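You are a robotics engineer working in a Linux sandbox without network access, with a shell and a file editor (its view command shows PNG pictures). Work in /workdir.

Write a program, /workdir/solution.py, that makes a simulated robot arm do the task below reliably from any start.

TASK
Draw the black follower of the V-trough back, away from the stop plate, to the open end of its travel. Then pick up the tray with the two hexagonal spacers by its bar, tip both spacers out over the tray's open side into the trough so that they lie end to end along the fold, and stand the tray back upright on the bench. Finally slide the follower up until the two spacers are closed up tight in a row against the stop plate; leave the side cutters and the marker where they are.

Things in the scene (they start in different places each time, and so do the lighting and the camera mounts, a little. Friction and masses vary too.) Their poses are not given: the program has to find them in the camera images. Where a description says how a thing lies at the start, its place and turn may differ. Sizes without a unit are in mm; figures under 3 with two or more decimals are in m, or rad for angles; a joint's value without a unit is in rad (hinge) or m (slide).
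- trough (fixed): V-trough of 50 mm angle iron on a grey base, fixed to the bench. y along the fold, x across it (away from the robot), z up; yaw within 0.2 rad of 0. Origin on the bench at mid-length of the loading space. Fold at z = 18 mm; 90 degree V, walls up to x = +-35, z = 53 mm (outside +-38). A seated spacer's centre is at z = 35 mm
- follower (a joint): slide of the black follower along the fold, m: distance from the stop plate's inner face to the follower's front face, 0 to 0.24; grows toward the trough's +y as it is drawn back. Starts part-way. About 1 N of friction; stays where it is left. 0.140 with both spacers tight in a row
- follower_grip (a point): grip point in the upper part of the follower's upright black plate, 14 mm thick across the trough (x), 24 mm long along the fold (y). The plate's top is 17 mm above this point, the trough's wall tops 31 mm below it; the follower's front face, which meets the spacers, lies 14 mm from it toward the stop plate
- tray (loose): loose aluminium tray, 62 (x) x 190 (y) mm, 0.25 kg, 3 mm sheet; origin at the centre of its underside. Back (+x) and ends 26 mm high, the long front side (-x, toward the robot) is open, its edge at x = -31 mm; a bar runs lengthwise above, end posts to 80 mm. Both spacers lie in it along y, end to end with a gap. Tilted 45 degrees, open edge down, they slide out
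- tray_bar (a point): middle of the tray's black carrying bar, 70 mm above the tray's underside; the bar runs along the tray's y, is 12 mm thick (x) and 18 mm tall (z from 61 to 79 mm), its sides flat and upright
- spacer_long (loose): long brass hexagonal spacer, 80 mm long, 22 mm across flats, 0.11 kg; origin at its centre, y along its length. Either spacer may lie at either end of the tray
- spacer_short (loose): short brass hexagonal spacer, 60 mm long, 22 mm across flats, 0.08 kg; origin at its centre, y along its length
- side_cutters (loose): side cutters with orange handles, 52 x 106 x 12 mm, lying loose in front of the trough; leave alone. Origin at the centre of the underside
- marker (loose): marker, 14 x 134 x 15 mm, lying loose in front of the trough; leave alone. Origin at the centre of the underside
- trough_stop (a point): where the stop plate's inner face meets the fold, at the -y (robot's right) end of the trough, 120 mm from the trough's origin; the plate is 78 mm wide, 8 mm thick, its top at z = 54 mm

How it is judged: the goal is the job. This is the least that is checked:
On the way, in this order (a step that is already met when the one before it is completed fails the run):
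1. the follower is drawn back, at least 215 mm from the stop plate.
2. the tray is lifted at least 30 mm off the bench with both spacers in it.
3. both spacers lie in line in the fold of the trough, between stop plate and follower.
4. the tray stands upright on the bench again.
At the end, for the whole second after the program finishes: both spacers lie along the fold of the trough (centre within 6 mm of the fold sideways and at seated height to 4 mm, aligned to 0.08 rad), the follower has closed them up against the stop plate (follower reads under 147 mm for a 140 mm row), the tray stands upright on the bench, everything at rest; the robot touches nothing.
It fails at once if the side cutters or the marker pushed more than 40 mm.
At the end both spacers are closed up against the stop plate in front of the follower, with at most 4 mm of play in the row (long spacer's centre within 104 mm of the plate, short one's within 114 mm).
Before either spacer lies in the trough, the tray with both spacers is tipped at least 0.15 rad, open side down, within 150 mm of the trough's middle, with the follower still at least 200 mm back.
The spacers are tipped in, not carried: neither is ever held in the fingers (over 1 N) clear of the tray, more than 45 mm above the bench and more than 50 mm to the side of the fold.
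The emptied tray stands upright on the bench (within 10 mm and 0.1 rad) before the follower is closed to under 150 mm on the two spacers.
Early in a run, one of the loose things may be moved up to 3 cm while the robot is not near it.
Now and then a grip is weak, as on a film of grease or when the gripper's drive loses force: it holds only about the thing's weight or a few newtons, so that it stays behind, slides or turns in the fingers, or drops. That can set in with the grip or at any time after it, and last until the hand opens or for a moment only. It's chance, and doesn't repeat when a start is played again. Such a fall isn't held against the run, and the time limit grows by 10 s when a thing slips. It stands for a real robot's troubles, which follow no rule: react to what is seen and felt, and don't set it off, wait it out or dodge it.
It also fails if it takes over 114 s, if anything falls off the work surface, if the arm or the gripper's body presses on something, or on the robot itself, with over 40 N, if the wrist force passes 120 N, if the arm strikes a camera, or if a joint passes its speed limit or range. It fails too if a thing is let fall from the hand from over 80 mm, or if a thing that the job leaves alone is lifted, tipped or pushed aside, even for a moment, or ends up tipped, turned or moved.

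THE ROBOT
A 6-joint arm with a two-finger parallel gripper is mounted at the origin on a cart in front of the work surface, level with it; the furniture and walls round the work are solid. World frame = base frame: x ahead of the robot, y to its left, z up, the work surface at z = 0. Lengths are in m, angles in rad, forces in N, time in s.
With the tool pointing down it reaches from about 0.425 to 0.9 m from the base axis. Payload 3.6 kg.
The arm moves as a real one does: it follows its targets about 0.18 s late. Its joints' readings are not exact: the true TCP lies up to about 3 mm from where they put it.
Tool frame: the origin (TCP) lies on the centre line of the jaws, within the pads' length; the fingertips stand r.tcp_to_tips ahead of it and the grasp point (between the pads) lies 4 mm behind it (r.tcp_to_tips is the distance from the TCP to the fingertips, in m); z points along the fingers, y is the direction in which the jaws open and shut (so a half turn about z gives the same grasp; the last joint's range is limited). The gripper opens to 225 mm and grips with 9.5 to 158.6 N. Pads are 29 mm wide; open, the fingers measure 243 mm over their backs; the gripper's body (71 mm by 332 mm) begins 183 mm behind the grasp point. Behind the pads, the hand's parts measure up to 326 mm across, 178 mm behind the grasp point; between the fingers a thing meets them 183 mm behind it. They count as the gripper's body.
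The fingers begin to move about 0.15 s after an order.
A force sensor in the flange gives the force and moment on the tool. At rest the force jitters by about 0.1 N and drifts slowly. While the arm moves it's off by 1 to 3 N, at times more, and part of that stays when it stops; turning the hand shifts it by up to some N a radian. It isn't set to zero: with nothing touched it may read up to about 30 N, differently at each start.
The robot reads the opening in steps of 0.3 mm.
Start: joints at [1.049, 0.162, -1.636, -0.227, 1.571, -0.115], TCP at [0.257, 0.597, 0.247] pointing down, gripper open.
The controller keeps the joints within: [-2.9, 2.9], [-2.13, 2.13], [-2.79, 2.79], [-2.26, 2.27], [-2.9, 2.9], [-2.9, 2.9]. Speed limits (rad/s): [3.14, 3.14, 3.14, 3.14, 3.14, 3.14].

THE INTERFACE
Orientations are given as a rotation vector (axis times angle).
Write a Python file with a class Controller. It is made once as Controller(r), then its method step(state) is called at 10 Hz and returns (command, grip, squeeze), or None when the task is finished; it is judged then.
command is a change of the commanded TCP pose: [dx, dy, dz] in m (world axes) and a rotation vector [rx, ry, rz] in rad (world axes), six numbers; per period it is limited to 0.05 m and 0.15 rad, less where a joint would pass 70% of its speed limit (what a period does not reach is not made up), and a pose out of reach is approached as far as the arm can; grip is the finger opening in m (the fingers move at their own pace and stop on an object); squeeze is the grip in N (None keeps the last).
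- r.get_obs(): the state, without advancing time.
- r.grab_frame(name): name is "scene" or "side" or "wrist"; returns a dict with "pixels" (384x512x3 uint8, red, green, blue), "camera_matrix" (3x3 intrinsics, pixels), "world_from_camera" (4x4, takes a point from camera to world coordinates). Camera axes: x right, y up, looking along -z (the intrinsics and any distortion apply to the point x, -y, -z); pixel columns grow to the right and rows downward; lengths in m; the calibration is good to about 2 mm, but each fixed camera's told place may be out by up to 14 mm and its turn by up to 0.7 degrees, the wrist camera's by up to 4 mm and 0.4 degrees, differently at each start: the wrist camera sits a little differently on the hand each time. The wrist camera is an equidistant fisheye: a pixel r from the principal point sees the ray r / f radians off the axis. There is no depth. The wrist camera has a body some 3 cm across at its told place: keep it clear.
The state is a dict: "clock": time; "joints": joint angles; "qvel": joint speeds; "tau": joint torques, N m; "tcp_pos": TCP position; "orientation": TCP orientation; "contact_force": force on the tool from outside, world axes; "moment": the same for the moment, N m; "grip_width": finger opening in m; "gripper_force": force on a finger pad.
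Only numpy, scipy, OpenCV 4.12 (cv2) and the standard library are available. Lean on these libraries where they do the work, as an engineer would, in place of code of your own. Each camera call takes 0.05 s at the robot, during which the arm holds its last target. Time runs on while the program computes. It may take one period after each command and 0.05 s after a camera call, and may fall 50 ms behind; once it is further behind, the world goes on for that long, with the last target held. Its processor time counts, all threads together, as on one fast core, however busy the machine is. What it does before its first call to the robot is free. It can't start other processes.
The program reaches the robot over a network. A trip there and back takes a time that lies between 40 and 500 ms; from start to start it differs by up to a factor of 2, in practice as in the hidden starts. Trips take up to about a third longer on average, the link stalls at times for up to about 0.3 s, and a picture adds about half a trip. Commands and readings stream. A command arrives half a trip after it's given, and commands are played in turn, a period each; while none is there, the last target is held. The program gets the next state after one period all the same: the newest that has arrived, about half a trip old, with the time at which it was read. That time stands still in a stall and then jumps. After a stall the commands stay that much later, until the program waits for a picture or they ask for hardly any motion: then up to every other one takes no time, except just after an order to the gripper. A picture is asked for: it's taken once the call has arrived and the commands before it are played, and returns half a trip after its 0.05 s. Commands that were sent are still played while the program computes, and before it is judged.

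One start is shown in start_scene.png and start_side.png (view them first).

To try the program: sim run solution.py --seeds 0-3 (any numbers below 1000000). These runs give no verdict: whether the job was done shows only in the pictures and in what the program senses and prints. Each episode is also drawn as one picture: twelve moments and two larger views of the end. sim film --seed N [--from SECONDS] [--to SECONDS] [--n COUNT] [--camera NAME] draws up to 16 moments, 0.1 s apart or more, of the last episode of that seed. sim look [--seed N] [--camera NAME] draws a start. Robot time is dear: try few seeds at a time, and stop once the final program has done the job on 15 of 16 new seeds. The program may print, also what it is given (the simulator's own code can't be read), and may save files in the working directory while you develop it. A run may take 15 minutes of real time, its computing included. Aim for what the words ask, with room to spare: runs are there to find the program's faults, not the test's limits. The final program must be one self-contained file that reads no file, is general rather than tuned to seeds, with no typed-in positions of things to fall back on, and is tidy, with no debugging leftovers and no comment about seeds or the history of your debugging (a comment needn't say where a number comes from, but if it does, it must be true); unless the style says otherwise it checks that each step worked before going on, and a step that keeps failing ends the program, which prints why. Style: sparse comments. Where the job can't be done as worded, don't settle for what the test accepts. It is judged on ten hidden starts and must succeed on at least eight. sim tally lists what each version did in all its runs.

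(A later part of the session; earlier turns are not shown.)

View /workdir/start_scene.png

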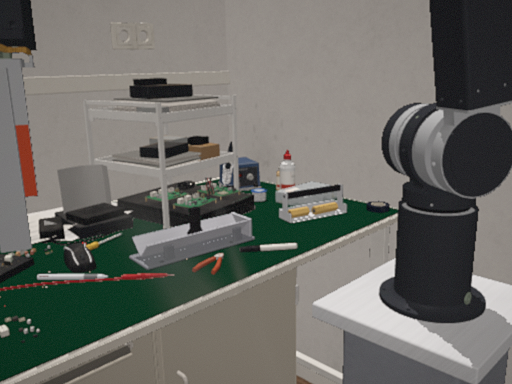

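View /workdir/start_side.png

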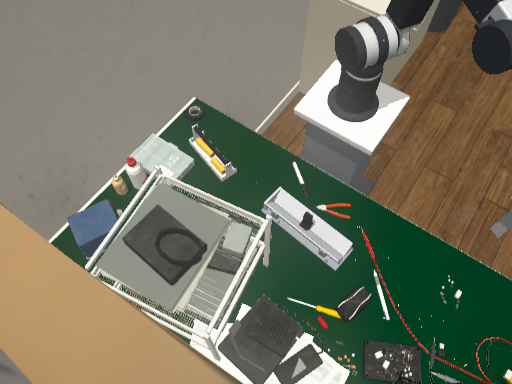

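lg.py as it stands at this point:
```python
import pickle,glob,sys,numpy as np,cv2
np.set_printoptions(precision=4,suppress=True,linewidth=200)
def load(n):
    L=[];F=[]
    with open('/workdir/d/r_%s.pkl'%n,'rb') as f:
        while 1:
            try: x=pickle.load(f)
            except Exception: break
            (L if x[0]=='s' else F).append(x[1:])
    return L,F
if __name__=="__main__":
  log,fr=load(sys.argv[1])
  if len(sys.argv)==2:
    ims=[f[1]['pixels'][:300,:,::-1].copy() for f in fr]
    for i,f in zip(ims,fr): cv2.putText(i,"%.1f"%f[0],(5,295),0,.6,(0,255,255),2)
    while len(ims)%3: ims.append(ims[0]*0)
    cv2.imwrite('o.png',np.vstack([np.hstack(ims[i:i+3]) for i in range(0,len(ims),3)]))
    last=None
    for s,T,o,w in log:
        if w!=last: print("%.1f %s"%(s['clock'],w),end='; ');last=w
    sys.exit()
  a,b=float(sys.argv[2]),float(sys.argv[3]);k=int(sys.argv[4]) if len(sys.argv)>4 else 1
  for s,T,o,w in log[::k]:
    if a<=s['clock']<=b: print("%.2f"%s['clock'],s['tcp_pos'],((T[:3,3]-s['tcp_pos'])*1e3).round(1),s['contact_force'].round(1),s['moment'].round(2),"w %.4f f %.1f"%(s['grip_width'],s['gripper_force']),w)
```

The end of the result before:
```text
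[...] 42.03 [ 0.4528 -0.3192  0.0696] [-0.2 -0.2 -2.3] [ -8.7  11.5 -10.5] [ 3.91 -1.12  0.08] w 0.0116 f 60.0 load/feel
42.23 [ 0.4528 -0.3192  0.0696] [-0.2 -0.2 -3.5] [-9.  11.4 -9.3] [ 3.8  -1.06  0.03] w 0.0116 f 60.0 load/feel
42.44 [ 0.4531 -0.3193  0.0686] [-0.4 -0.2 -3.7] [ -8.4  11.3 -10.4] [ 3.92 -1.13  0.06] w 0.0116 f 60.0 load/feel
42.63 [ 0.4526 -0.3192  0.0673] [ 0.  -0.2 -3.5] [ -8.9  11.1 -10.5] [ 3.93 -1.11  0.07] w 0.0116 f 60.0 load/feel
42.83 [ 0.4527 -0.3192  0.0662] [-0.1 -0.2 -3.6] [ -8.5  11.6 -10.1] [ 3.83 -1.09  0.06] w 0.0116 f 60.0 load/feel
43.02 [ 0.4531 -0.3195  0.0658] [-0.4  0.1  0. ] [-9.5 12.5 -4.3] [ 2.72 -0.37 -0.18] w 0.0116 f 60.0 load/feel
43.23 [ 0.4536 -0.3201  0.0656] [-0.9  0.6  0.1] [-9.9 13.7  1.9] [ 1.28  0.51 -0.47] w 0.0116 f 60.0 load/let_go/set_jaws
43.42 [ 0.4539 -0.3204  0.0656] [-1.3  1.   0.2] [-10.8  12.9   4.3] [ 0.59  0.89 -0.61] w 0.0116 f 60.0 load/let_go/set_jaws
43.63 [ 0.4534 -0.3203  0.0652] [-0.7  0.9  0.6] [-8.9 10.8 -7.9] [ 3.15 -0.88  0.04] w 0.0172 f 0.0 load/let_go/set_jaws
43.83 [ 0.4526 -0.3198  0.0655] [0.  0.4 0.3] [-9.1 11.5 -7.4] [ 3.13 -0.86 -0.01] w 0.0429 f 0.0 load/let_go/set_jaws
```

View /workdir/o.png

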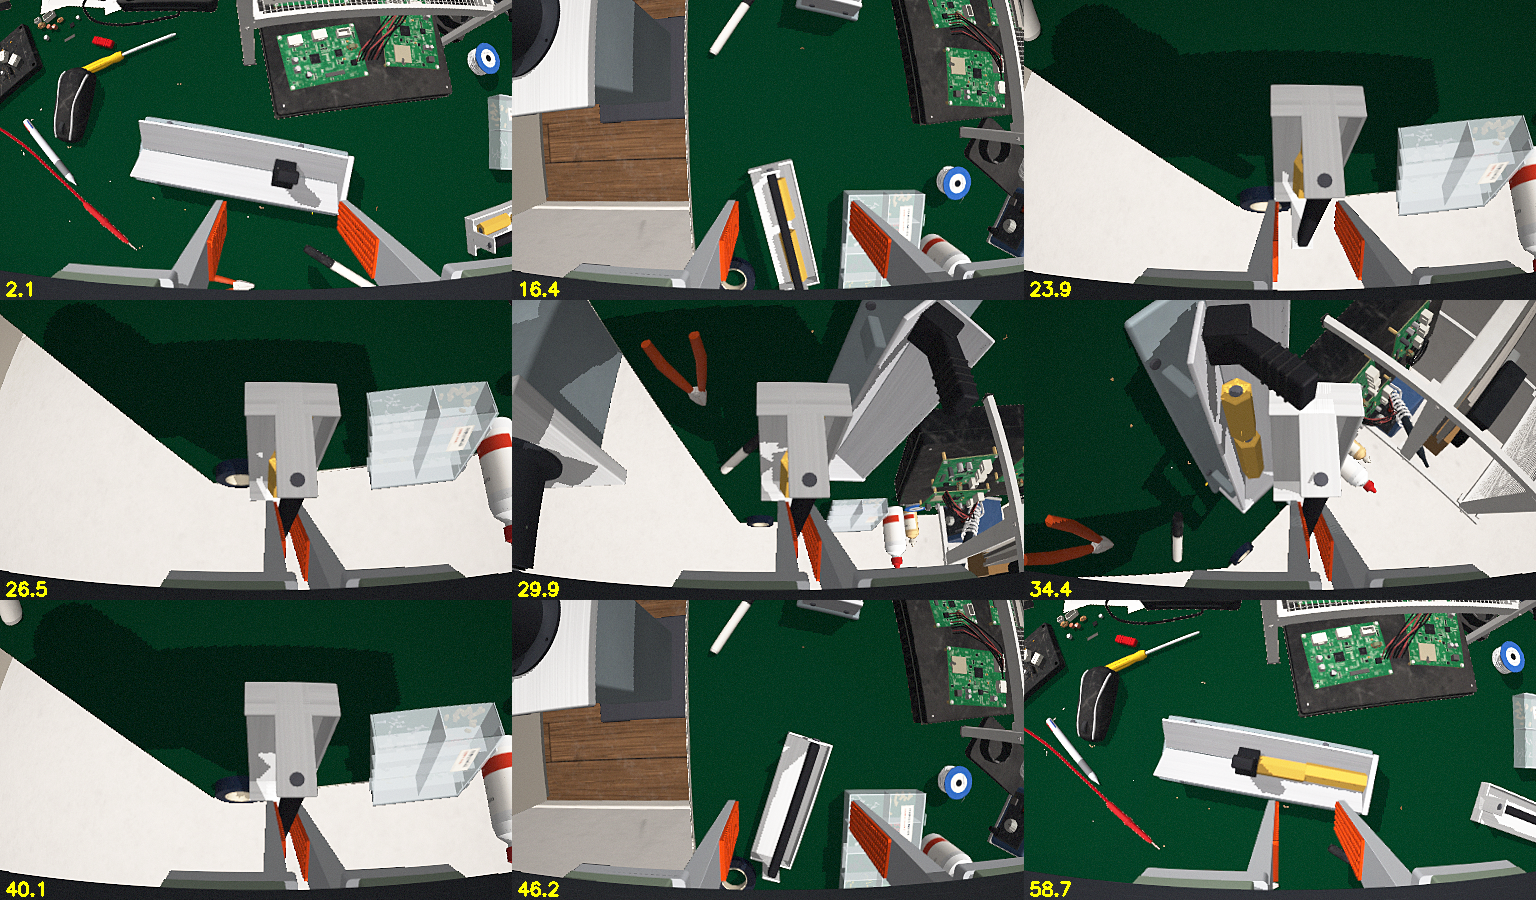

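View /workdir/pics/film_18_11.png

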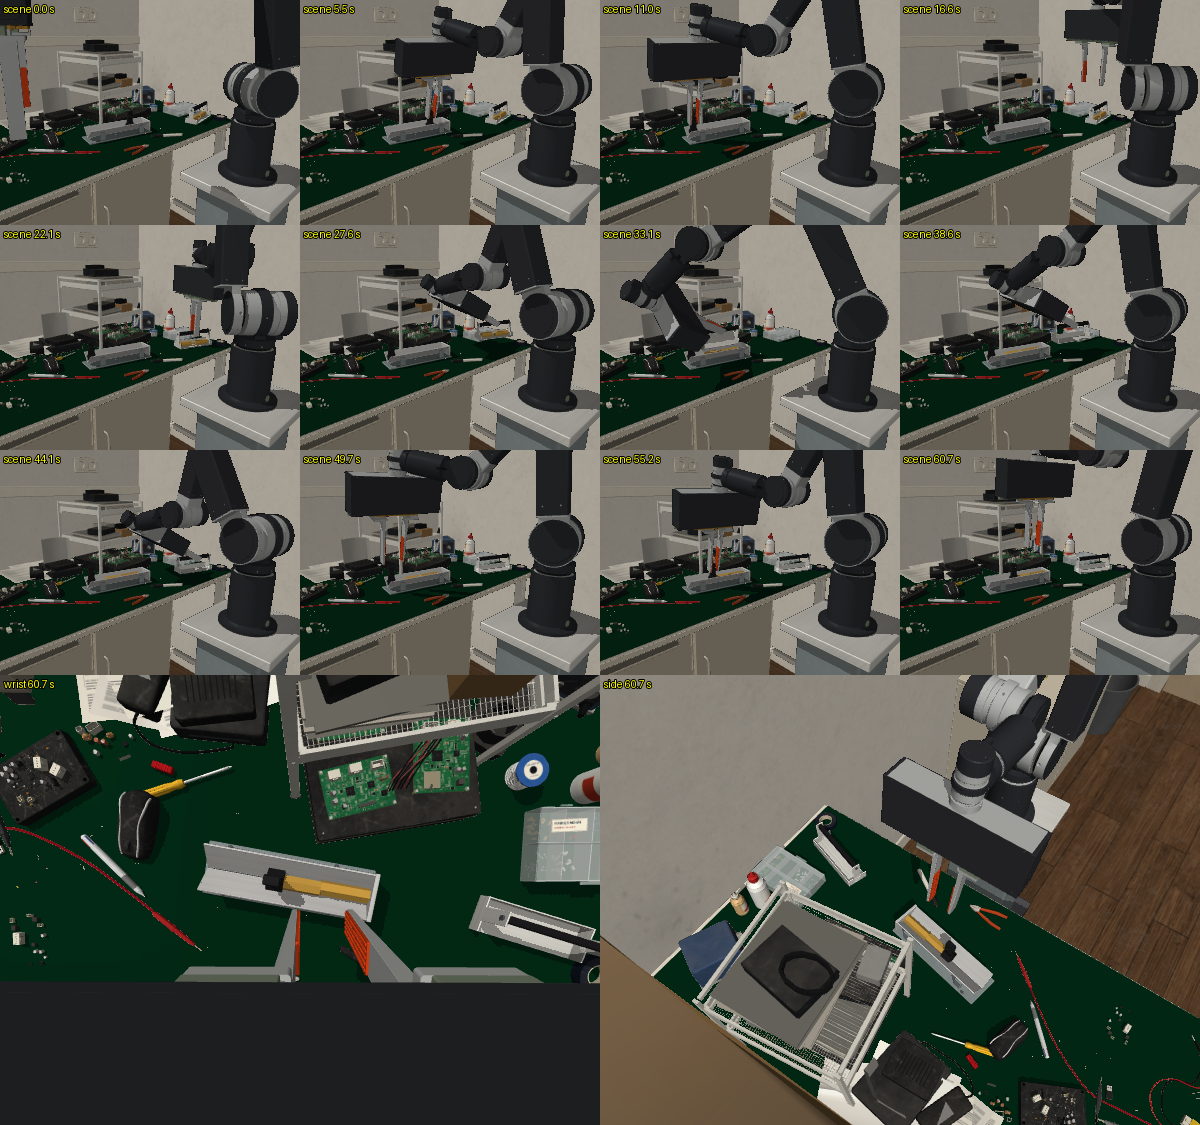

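```bash
cd /workdir; python3 lg.py 1377 0 7.3 | cut -c1-75,95-; python3 lg.py 1377 12 17| cut -c1-75,95-;  python3 lg.py 1377 53 58 | cut -c1-75,95-
```

```text
0.00 [0.257  0.5967 0.246 ] [ 4.  -8.9 -1.1] [-10.3   6.6  -7.9] [-0.1  -0.f 0.0 survey/move
0.00 [0.257  0.5967 0.246 ] [ 12.1 -26.8  -3.3] [-10.3   6.6  -7.9] [-0.1  49 f 0.0 survey/move
0.07 [0.257  0.5967 0.246 ] [ 24.3 -53.6  -6.6] [-10.5   6.6  -7.4] [-0.1  49 f 0.0 survey/move
0.17 [0.257  0.5967 0.246 ] [ 40.5 -89.4 -11. ] [-10.4   6.7  -7.5] [-0.09 49 f 0.0 survey/move
0.26 [0.2572 0.5963 0.2461] [  56.5 -124.8  -15.5] [-10.8   9.1  -6.9] [0.249 f 0.0 survey/move
0.38 [0.2598 0.5889 0.245 ] [  70.1 -153.2  -18.8] [-10.7   9.1  -6.8] [0.174 f 0.0 survey/move
0.47 [0.2664 0.5748 0.2435] [  79.7 -174.9  -21.7] [-12.5   9.9  -8.9] [0.247 f 0.0 survey/move
0.57 [0.2758 0.5545 0.2413] [  86.5 -190.3  -23.9] [-13.3  12.2  -9. ] [0.225 f 0.0 survey/move
0.68 [0.2916 0.5217 0.2377] [  86.9 -193.4  -24.7] [-10.3   8.5  -9.8] [-0..1778 f 0.0 survey/move
0.78 [0.3076 0.4878 0.2337] [  87.2 -195.2  -25.1] [-9.6  7.5 -8.5] [-0.09 43 f 0.0 survey/move
0.88 [0.3238 0.4526 0.2295] [  87.1 -195.8  -25.3] [-9.9  5.5 -7.7] [-0.11 10 f 0.0 survey/move
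0.97 [0.3388 0.4201 0.2255] [  88.3 -199.   -25.7] [-10.5   6.9  -7.3] [-0..1385 f 0.0 survey/move
1.07 [0.3564 0.3814 0.2206] [  86.9 -196.2  -25.2] [-11.8   7.6  -8. ] [-0..1238 f 0.0 survey/move
1.18 [0.3727 0.3458 0.2162] [  86.8 -196.3  -25.1] [-11.9   7.   -9.6] [-0..1102 f 0.0 survey/move
1.27 [0.389  0.3101 0.2116] [  86.7 -196.4  -25. ] [-12.7   8.9  -8.3] [-0..1014 f 0.0 survey/move
1.38 [0.4054 0.2741 0.2071] [  82.5 -187.3  -23.8] [-12.5   5.6  -9.4] [-0..1003 f 0.0 survey/move
1.48 [0.4218 0.238  0.2026] [  74.1 -169.   -21.5] [-11.2   6.1  -9. ] [-0..1000 f 0.0 survey/move
1.57 [0.4383 0.2016 0.1981] [  61.7 -141.6  -18.1] [-13.9   7.   -6.2] [-0..1000 f 0.0 survey/move
1.68 [0.4546 0.1655 0.1954] [  45.4 -105.5  -15.4] [-13.5   8.3  -6.8] [-0..1000 f 0.0 survey/look/wait
1.77 [0.4705 0.1311 0.193 ] [ 29.5 -71.1 -13. ] [-10.9   7.9  -5.8] [-0.22 00 f 0.0 survey/look/wait
1.88 [0.4831 0.1019 0.1896] [ 16.9 -41.9  -9.6] [-12.3   5.8  -6.8] [-0.29 00 f 0.0 survey/look/wait
1.98 [0.4921 0.0804 0.1871] [  7.9 -20.4  -7.1] [-11.5   6.6  -8.8] [-0.33 00 f 0.0 survey/look/wait
2.08 [0.4975 0.0676 0.1853] [ 3.7 -8.5 -9.4] [-11.8   6.5  -7.3] [-0.32  0.f 0.0 draw_back/grip_follower/travel_to/move
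3.02 [0.5002 0.0603 0.1805] [  3.6  -3.  -12.9] [-12.6   8.1  -7.3] [-0.04 00 f 0.0 draw_back/grip_follower/travel_to/move
3.12 [0.5002 0.0602 0.1805] [  7.1  -5.6 -24.7] [-12.5   8.3  -7.4] [-0.04 00 f 0.0 draw_back/grip_follower/travel_to/move
3.23 [0.5002 0.0602 0.1805] [ 10.5  -8.  -35.9] [-12.3   8.1  -7.2] [-0.03 00 f 0.0 draw_back/grip_follower/travel_to/move
3.33 [0.5007 0.0602 0.1795] [ 12.1  -9.6 -42.1] [-12.1   8.1  -6.7] [-0.06 00 f 0.0 draw_back/grip_follower/travel_to/move
3.42 [0.5021 0.0601 0.1755] [ 11.8 -10.3 -41.6] [-11.9   8.6  -6.7] [-0.   17 f 0.0 draw_back/grip_follower/travel_to/move
3.52 [0.5044 0.0597 0.1688] [  9.6  -9.9 -34.9] [-12.2   8.2  -4.9] [0.06 0f 0.0 draw_back/grip_follower/set_jaws
3.62 [0.5075 0.0571 0.1591] [  7.1  -7.4 -28.6] [-11.6   8.7  -6.5] [0.   0f 0.0 draw_back/grip_follower/move
3.73 [0.5103 0.0542 0.149 ] [  5.6  -4.8 -25.2] [-14.3   9.3  -8.1] [0.02 0f 0.0 draw_back/grip_follower/move
3.82 [0.5122 0.0519 0.1416] [  5.8  -2.8 -27.9] [-12.7   9.1  -9.7] [0.05 0f 0.0 draw_back/grip_follower/move
3.92 [0.5134 0.0502 0.1366] [  7.2  -1.6 -36.4] [-13.2   9.   -8.7] [0.07 0f 0.0 draw_back/grip_follower/move
4.03 [0.5142 0.0494 0.1344] [  8.5  -1.1 -44.3] [-13.1   9.   -7.4] [0.07 0f 0.0 draw_back/grip_follower/move
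4.12 [0.5151 0.0493 0.1313] [  8.9  -1.3 -47.9] [-13.9   8.1  -7.4] [0.09 0f 0.0 draw_back/grip_follower/move
4.21 [0.5161 0.0494 0.1266] [  8.6  -1.5 -46.6] [-14.1   8.5  -7.4] [0.1  0f 0.0 draw_back/grip_follower/move
4.33 [0.5183 0.0494 0.1163] [  6.4  -1.5 -36.3] [-12.8   7.8  -8.2] [0.1  0f 0.0 draw_back/grip_follower/set_jaws
4.42 [0.5201 0.0493 0.1063] [  4.6  -1.4 -26.3] [-12.3   8.8  -8.1] [0.12 0f 0.0 draw_back/grip_follower/set_jaws
4.53 [0.522  0.0493 0.0954] [  2.7  -1.4 -15.4] [-13.3   9.1  -8.3] [0.11 0f 0.0 draw_back/grip_follower/set_jaws
4.62 [0.5233 0.0492 0.0877] [ 1.4 -1.3 -7.7] [-14.3   9.   -8.4] [0.09 0.76.0 draw_back/grip_follower/set_jaws
4.72 [0.5241 0.0492 0.0831] [ 0.6 -1.3 -3.1] [-13.3   8.7  -9.2] [0.09 0.76.0 draw_back/grip_follower/set_jaws
4.82 [0.5245 0.0492 0.0815] [ 0.1 -1.3 -1.5] [-13.1   9.1  -8.2] [0.12 0.77.0 draw_back/grip_follower/set_jaws
4.92 [0.5248 0.0489 0.0809] [-0.1 -1.  -0.9] [-13.1   9.1  -7.8] [0.12 0.76.0 draw_back/grip_follower/set_jaws
5.02 [0.5249 0.0488 0.0808] [-0.2 -0.9 -0.8] [-13.1   8.9  -7.7] [0.13 0.77.0 draw_back/grip_follower/set_jaws
5.12 [0.5249 0.0489 0.0807] [-0.2 -0.9 -0.7] [-12.6  13.8  -7. ] [0.96 0.6 .2 draw_back/grip_follower/set_jaws
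5.22 [0.5249 0.0488 0.0807] [-0.2 -0.9 -0.7] [-14.5   8.9  -5.9] [-0.03  1.f 10.0 draw_back/grip_follower/set_jaws
5.33 [0.5249 0.0488 0.0807] [-0.3 -0.8 -0.7] [-15.2   8.8  -5.2] [0.01 1.270.0 draw_back/grip_follower/set_jaws
5.42 [0.5249 0.0488 0.0807] [ 0.4  2.6 -0.7] [-15.5   8.9  -4.4] [-0.02  1.f 10.0 draw_back/move
5.53 [0.525  0.0488 0.0807] [ 1.6  9.7 -0.7] [-15.8   8.8  -3.8] [-0.01  1.f 10.0 draw_back/move
5.62 [0.5249 0.0488 0.0807] [ 3.6 20.3 -0.7] [-15.8   9.1  -3.4] [-0.    1.f 10.0 draw_back/move
5.72 [0.5249 0.0486 0.0807] [ 6.1 34.5 -0.7] [-17.7  10.5  -1.9] [0.56 1.9 0.0 draw_back/move
5.83 [0.5249 0.0486 0.0807] [ 8.6 48.7 -0.7] [-18.8  10.6   0.8] [0.52 2.030.0 draw_back/move
5.92 [0.525  0.0491 0.0805] [11.1 62.3 -0.5] [-13.5   6.7  10.3] [-0.72 -0.f 10.0 draw_back/move
6.02 [0.5255 0.0528 0.0804] [13.2 72.7 -0.4] [-5.6  4.   4.6] [-1.17 -2.83 0.0 draw_back/move
6.12 [0.5274 0.0622 0.0805] [13.8 77.4 -0.5] [-7.5  4.3 -2.9] [-0.91 -1.27 0.0 draw_back/move
6.20 [0.529  0.071  0.0804] [14.7 82.7 -0.4] [-8.3  5.6 -1.9] [-0.93 -1.32 0.0 draw_back/move
6.33 [0.5322 0.0874 0.0804] [14.1 80.4 -0.4] [-6.8  4.7 -2.7] [-0.91 -1.41 0.0 draw_back/move
6.42 [0.5346 0.1    0.0804] [14.2 82.  -0.4] [-7.   6.3 -4. ] [-0.92 -1.56 0.0 draw_back/move
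6.53 [0.5375 0.115  0.0804] [13.8 81.  -0.4] [-7.5  6.1 -4. ] [-0.96 -1.79 0.0 draw_back/move
6.63 [0.5404 0.1301 0.0804] [12.8 76.5 -0.4] [-6.1  6.4 -4. ] [-0.99 -1.97 0.0 draw_back/move
6.72 [0.5427 0.1417 0.0804] [11.8 72.  -0.4] [-4.3  6.  -5.3] [-0.98 -2.07 0.0 draw_back/move
6.81 [0.5451 0.1545 0.0803] [10.  62.7 -0.3] [-4.   7.1 -5.3] [-1.02 -2.19 0.0 draw_back/move
6.92 [0.5481 0.1696 0.0803] [ 7.1 47.6 -0.3] [-3.3  4.2 -3.4] [-1.03 -2.3  0.0 draw_back/feel/settle
7.00 [0.5503 0.181  0.0803] [ 4.9 36.2 -0.3] [-3.4  6.  -5.2] [-1.   -2.53 0.0 draw_back/feel/settle
7.12 [0.553  0.1955 0.0803] [ 2.1 21.7 -0.3] [-3.   6.5 -6.4] [-0.98 -2.89 0.0 draw_back/feel/settle
7.22 [0.5545 0.2032 0.0803] [ 0.6 14.  -0.3] [-1.3  5.8 -7.5] [-0.98 -3.14 0.0 draw_back/feel/settle
12.03 [0.5583 0.2225 0.0803] [-0.6  8.6 -0.3] [-1.4  5.3 -6.9] [-1.03 -3.1810.0 draw_back/feel
12.12 [0.5584 0.223  0.0803] [-0.6  8.7 -0.3] [-1.   5.2 -6.8] [-1.03 -3.2 10.0 draw_back/feel
12.20 [0.5584 0.2234 0.0803] [-0.5  8.8 -0.3] [-1.3  5.  -7.1] [-1.02 -3.1910.0 draw_back/feel
12.33 [0.5586 0.2242 0.0803] [-0.6  8.7 -0.3] [-1.2  4.7 -7.3] [-1.02 -3.1610.0 draw_back/feel
12.42 [0.5587 0.2245 0.0803] [-0.6  8.9 -0.3] [-3.6  3.4 -4.9] [-1.57 -2.5110.0 draw_back/feel
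12.53 [0.5588 0.2245 0.0802] [-2.2  0.4 -0.2] [-8.9  0.2 -0. ] [-2.71 -1.2610.0 draw_back/feel
12.60 [0.5588 0.2246 0.0802] [-2.2  0.4 -0.2] [-11.2  -1.5   2.3] [-3.3  -0 f 10.0 draw_back/let_go/set_jaws
12.72 [0.5589 0.2246 0.0801] [-2.3  0.3 -0.1] [-15.4  -4.1   6. ] [-4.35  0 f 10.0 draw_back/let_go/set_jaws
12.82 [0.559  0.2246 0.0801] [-2.4  0.3 -0.1] [-18.6  -6.5   9.4] [-5.2   1 f 10.0 draw_back/let_go/set_jaws
12.93 [0.559  0.2247 0.0801] [-2.4  0.3 -0.1] [-19.9  -6.1  10.4] [-5.2   1 f 10.0 draw_back/let_go/set_jaws
13.03 [0.5591 0.2245 0.08  ] [-2.6  0.5  0. ] [-20.3   6.    8.8] [-1.09  2 f 10.0 draw_back/let_go/set_jaws
13.13 [0.5577 0.2238 0.0785] [-1.2  1.1  1.5] [-13.3   8.   -7.8] [0.05 0.70.0 draw_back/let_go/set_jaws
13.22 [0.5569 0.224  0.0778] [-0.4  0.9  2.2] [-13.1   8.3  -7.9] [0.1  0.70.0 draw_back/let_go/set_jaws
13.32 [0.5568 0.2244 0.0783] [-1.4  0.7  7.7] [-12.6   8.8  -8.2] [0.11 0.70.0 draw_back/let_go/move
13.43 [0.5571 0.2248 0.0794] [-4.1  0.8 18.6] [-12.6   8.8  -8.3] [0.11 0.70.0 draw_back/let_go/move
13.53 [0.5573 0.2251 0.0802] [-7.9  1.1 35.7] [-13.2   8.4  -7.7] [0.09 0.70.0 draw_back/let_go/move
13.62 [0.5574 0.2252 0.0808] [-10.4   1.5  47.1] [-13.4   8.5  -8.1] [0.1   f 0.0 draw_back/let_go/move
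13.72 [0.5567 0.2251 0.0814] [-10.9   1.8  52.5] [-12.8   8.8  -8.7] [0.13  f 0.0 draw_back/let_go/move
13.82 [0.5535 0.224  0.084 ] [-8.9 -3.7 50.7] [-12.9   9.6  -9.1] [0.14 0.60.0 load/find_tray/travel_to/move
13.93 [0.5497 0.2228 0.0917] [ -7.6 -15.6  44.8] [-13.    9.3 -10.7] [0.12  f 0.0 load/find_tray/travel_to/move
14.03 [0.5477 0.2225 0.1066] [ -9.3 -35.   32.4] [-13.4   9.9  -7. ] [0.1 00.0 load/find_tray/travel_to/move
14.11 [0.5462 0.2228 0.1162] [-12.8 -61.5  26.3] [-13.9   9.4  -6.9] [0.09  f 0.0 load/find_tray/travel_to/move
14.21 [0.5445 0.2227 0.1252] [-16.  -87.4  20.6] [-13.5   8.9  -7.4] [0.17  f 0.0 load/find_tray/travel_to/move
14.32 [0.5434 0.2205 0.1319] [ -19.7 -110.5   17.2] [-14.1  10.  -10.7] [0.554 f 0.0 load/find_tray/travel_to/move
14.42 [0.5451 0.2128 0.1382] [ -26.2 -128.2   14.2] [-12.1  11.7  -6.4] [0.668 f 0.0 load/find_tray/travel_to/move
14.52 [0.5427 0.1966 0.1415] [ -28.5 -137.3   14.3] [-12.4   9.1  -8.5] [0.801 f 0.0 load/find_tray/travel_to/move
14.62 [0.5384 0.1722 0.1448] [ -29.1 -138.3   14.2] [-11.2   9.9  -8.1] [0.947 f 0.0 load/find_tray/travel_to/move
14.72 [0.5344 0.1493 0.1479] [ -29.8 -140.8   14.5] [-13.3  11.6  -8.8] [-00.0992 f 0.0 load/find_tray/travel_to/move
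14.82 [0.5294 0.1218 0.1515] [ -29.6 -138.6   14.2] [-12.   10.7  -8. ] [-00.1000 f 0.0 load/find_tray/travel_to/move
14.92 [0.5251 0.0985 0.1545] [ -30.2 -141.2   14.6] [-11.3   8.   -8. ] [-00.1000 f 0.0 load/find_tray/travel_to/move
15.03 [0.5198 0.0708 0.1579] [ -29.9 -139.8   14.6] [-11.8   7.8  -7.2] [-00.1000 f 0.0 load/find_tray/travel_to/move
15.11 [0.5141 0.0497 0.1589] [ -29.2 -145.    17.1] [-11.1   7.3  -6.8] [-00.1000 f 0.0 load/find_tray/travel_to/move
15.22 [0.5057 0.0227 0.1589] [ -25.8 -144.8   20.5] [-14.1   8.1 -10.3] [-00.1000 f 0.0 load/find_tray/travel_to/move
15.32 [ 0.5004 -0.0046  0.1622] [ -25.8 -145.3   20.9] [-11.9   7.5  -9.8]  w 0.1000 f 0.0 load/find_tray/travel_to/move
15.43 [ 0.4952 -0.0324  0.1658] [ -25.9 -145.4   20.9] [-12.3   6.1  -8.5]  w 0.1000 f 0.0 load/find_tray/travel_to/move
15.53 [ 0.4904 -0.0583  0.1692] [ -26.4 -148.    21.2] [-10.7   6.9  -8.6]  w 0.1000 f 0.0 load/find_tray/travel_to/move
15.62 [ 0.4863 -0.08    0.1721] [ -27.9 -155.8   22.1] [-10.8   7.7  -7.7]  w 0.1000 f 0.0 load/find_tray/travel_to/move
15.72 [ 0.4816 -0.1082  0.178 ] [ -27.5 -149.7   19.1] [-10.7   6.2  -5. ]  w 0.1000 f 0.0 load/find_tray/travel_to/move
15.82 [ 0.4781 -0.1321  0.1828] [ -26.7 -140.5   16.2] [-10.9   7.3  -7.1]  w 0.1000 f 0.0 load/find_tray/travel_to/move
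15.92 [ 0.473  -0.1597  0.1867] [ -23.  -120.3   13.3] [-10.4   5.3  -7.9]  w 0.1000 f 0.0 load/find_tray/travel_to/move
16.03 [ 0.4669 -0.1926  0.1911] [-16.9 -87.4   8.9] [-7.4  8.9 -6.6] [-0.17000 f 0.0 load/find_tray/look/wait
16.12 [ 0.4622 -0.2181  0.1946] [-12.2 -61.9   5.4] [-8.2  5.8 -8.2] [-0.29000 f 0.0 load/find_tray/look/wait
16.23 [ 0.4576 -0.2418  0.1977] [ -7.6 -38.2   2.3] [-8.9  3.8 -7.9] [-0.34000 f 0.0 load/find_tray/look/wait
16.33 [ 0.4539 -0.2604  0.2002] [ -3.9 -19.6  -0.2] [-8.7  4.9 -6.6] [-0.32000 f 0.0 load/find_tray/look/wait
16.43 [ 0.452  -0.2697  0.2014] [ -1.5 -16.3  -8.5] [-10.5   5.6  -6.8] [-00.1000 f 0.0 load/shift_tray/move
53.08 [0.5467 0.1638 0.0785] [ -4.7 -20.    1.5] [-20.9  11.6  11. ] [0.8   f 10.0 close_up/move
53.17 [0.5459 0.16   0.0784] [ -4.6 -20.    1.6] [-20.6  11.4   9.8] [0.84  f 10.0 close_up/move
53.25 [0.5454 0.1572 0.0785] [ -4.6 -20.    1.5] [-20.9  11.5  10.4] [0.87  f 10.0 close_up/move
53.38 [0.5445 0.1524 0.0784] [ -4.1 -17.    1.6] [-19.8  12.1   9.9] [0.8   f 10.0 close_up/move
53.47 [0.5438 0.149  0.0784] [ -3.6 -14.6   1.6] [-21.   12.   10.7] [0.86  f 10.0 close_up/move
53.58 [0.5431 0.145  0.0784] [ -2.8 -10.6   1.6] [-21.   12.3  10.3] [0.9   f 10.0 close_up/feel/settle
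53.58 [0.5431 0.145  0.0784] [ -2.8 -10.6   1.6] [-21.   12.3  10.3] [0.9   f 10.0 close_up/feel/settle
53.58 [0.5431 0.145  0.0784] [ -2.8 -10.6   1.6] [-21.   12.3  10.3] [0.9   f 10.0 close_up/feel/settle
53.88 [0.5414 0.1361 0.0783] [-1.1 -1.7  1.7] [-20.8  12.    9.6] [0.8  1.810.0 close_up/feel/settle
53.98 [0.5412 0.1351 0.0783] [-1.  -0.7  1.7] [-20.2  12.    9.9] [0.8  1.810.0 close_up/feel/settle
54.08 [0.5411 0.1346 0.0783] [-0.9 -0.3  1.7] [-20.1  12.1   9.8] [0.86 1.810.0 close_up/feel
54.17 [0.541  0.1341 0.0783] [-0.7  0.3  1.7] [-20.6  11.7   9.9] [0.84 1.810.0 close_up/feel
54.27 [0.541  0.1339 0.0783] [-0.7  0.5  1.7] [-20.4  11.9   9.8] [0.82 1.810.0 close_up/feel
54.38 [0.5409 0.1338 0.0783] [-0.8  0.   1.7] [-20.5  12.2   9.6] [0.83 1.810.0 close_up/feel
54.48 [0.541  0.1338 0.0783] [-0.9 -0.5  1.7] [-20.2  12.2   9.9] [0.85 1.810.0 close_up/feel
54.58 [0.541  0.1338 0.0783] [-1.  -1.1  1.7] [-20.5  12.1   9.7] [0.82 1.810.0 close_up/feel
54.68 [0.541  0.1338 0.0783] [-1.1 -1.6  1.7] [-20.1  12.    9.7] [0.83 1.810.0 close_up/feel
54.78 [0.5409 0.1337 0.0783] [-1.2 -2.1  1.7] [-20.2  11.9   9.6] [0.84 1.810.0 close_up/feel
54.88 [0.5409 0.1333 0.0783] [-1.2 -2.3  1.7] [-20.3  12.1   9.6] [0.86 1.910.0 close_up/feel
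54.98 [0.5408 0.1328 0.0783] [-1.2 -2.4  1.7] [-20.6  12.1  10. ] [0.83 1.910.0 close_up/feel
55.07 [0.5407 0.1323 0.0783] [-1.2 -2.5  1.7] [-20.5  12.1   9.8] [0.85 1.910.0 close_up/feel
55.18 [0.5405 0.1317 0.0783] [-1.2 -2.4  1.7] [-20.7  12.5   9.9] [0.86 1.910.0 close_up/feel
55.28 [0.5404 0.1311 0.0783] [-1.2 -2.4  1.7] [-20.7  12.3  10. ] [0.86 1.910.0 close_up/feel
55.37 [0.5404 0.1307 0.0783] [-1.2 -2.6  1.7] [-21.   12.2  10. ] [0.85 1.910.0 close_up/feel
55.48 [0.5402 0.13   0.0783] [-1.2 -2.5  1.7] [-20.8  12.3  10.4] [0.86 1.910.0 close_up/feel
55.58 [0.5401 0.1295 0.0783] [-1.2 -2.5  1.7] [-21.1  12.2  10.2] [0.88 2.010.0 close_up/feel
55.67 [0.54   0.1289 0.0783] [-1.2 -2.5  1.7] [-20.7  12.   10.5] [0.89 2.010.0 close_up/feel
55.77 [0.5399 0.1283 0.0783] [-1.2 -2.5  1.7] [-21.   12.5  10.6] [0.87 2.010.0 close_up/feel
55.87 [0.5398 0.1278 0.0783] [-1.2 -2.6  1.7] [-21.1  12.3  10.3] [0.89 2.110.0 close_up/feel
55.98 [0.5397 0.1272 0.0783] [-1.2 -2.5  1.7] [-21.3  12.2  10.6] [0.88 2.110.0 close_up/feel
56.08 [0.5396 0.1266 0.0783] [-1.2 -2.5  1.7] [-21.1  12.1  10.8] [0.9  2.110.0 close_up/feel
56.17 [0.5395 0.1264 0.0783] [-1.2 -2.8  1.7] [-17.7  14.    7. ] [1.51 1.110.0 close_up/feel
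56.27 [0.5394 0.1264 0.0783] [-1.2 -3.4  1.7] [-14.   16.1   3.6] [2.3  0.110.0 close_up/feel
56.37 [0.5394 0.1263 0.0784] [-0.6  0.1  1.6] [-10.8  18.1   0.9] [ 2.91 -0 f 10.0 close_up/feel
56.46 [0.5394 0.1263 0.0784] [-0.5  0.1  1.6] [-8.2 20.  -1.9] [ 3.55 -1.4 10.0 close_up/let_go/set_jaws
56.57 [0.5393 0.1263 0.0784] [-0.5  0.2  1.6] [-4.9 22.1 -5.2] [ 4.32 -2.3 10.0 close_up/let_go/set_jaws
56.67 [0.5393 0.1262 0.0784] [-0.4  0.2  1.6] [-1.8 24.  -7.6] [ 5.   -3.1310.0 close_up/let_go/set_jaws
56.77 [0.5393 0.1262 0.0784] [-0.4  0.2  1.6] [-0.8 24.3 -8.6] [ 5.02 -3.3510.0 close_up/let_go/set_jaws
56.86 [0.5392 0.1262 0.0784] [-0.4  0.2  1.6] [-0.9 24.  -8.5] [ 5.01 -3.3510.0 close_up/let_go/set_jaws
56.96 [0.5393 0.1253 0.0783] [-0.4  1.1  1.7] [-12.3   8.4  -7.2] [-0.02  0 f 0.0 close_up/let_go/set_jaws
57.08 [0.5393 0.1246 0.0784] [-0.5  1.8  1.6] [-13.4   8.5  -8.6] [0.07 0.80.0 close_up/let_go/set_jaws
57.16 [0.5394 0.1247 0.0786] [-1.8  2.   7.3] [-12.6   8.8  -7.3] [0.09 0.60.0 close_up/let_go/move
57.27 [0.5394 0.1254 0.0796] [-4.1  1.7 18.3] [-13.1   8.9  -7.9] [0.12 0.70.0 close_up/let_go/move
57.35 [0.5391 0.1258 0.0797] [-7.4  1.9 36. ] [-13.    8.8  -8.2] [0.08 0.70.0 close_up/let_go/move
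57.47 [0.5389 0.1263 0.08  ] [-9.6  1.9 47.8] [-13.5   9.1  -7.9] [0.11 0.70.0 close_up/let_go/move
57.58 [0.538  0.1264 0.0806] [-9.9  2.  53.3] [-12.5   9.4  -8.1] [0.11 0.70.0 close_up/let_go/move
57.67 [0.5346 0.1264 0.0833] [-8.9 -3.7 54.5] [-14.5   9.1 -11.3] [0.08 0.90.0 close_up/travel_to/move
57.78 [0.5321 0.1268 0.0936] [-11.1 -15.6  51.9] [-13.3   9.6  -9.1] [0.1   f 0.0 close_up/travel_to/move
57.87 [0.5303 0.1272 0.1051] [-16.2 -33.   51.8] [-13.4   9.2  -9. ] [0.11  f 0.0 close_up/travel_to/move
57.98 [0.528  0.1278 0.1189] [-21.  -50.6  49.5] [-11.5   8.1  -8. ] [0.1   f 0.0 close_up/travel_to/move
```

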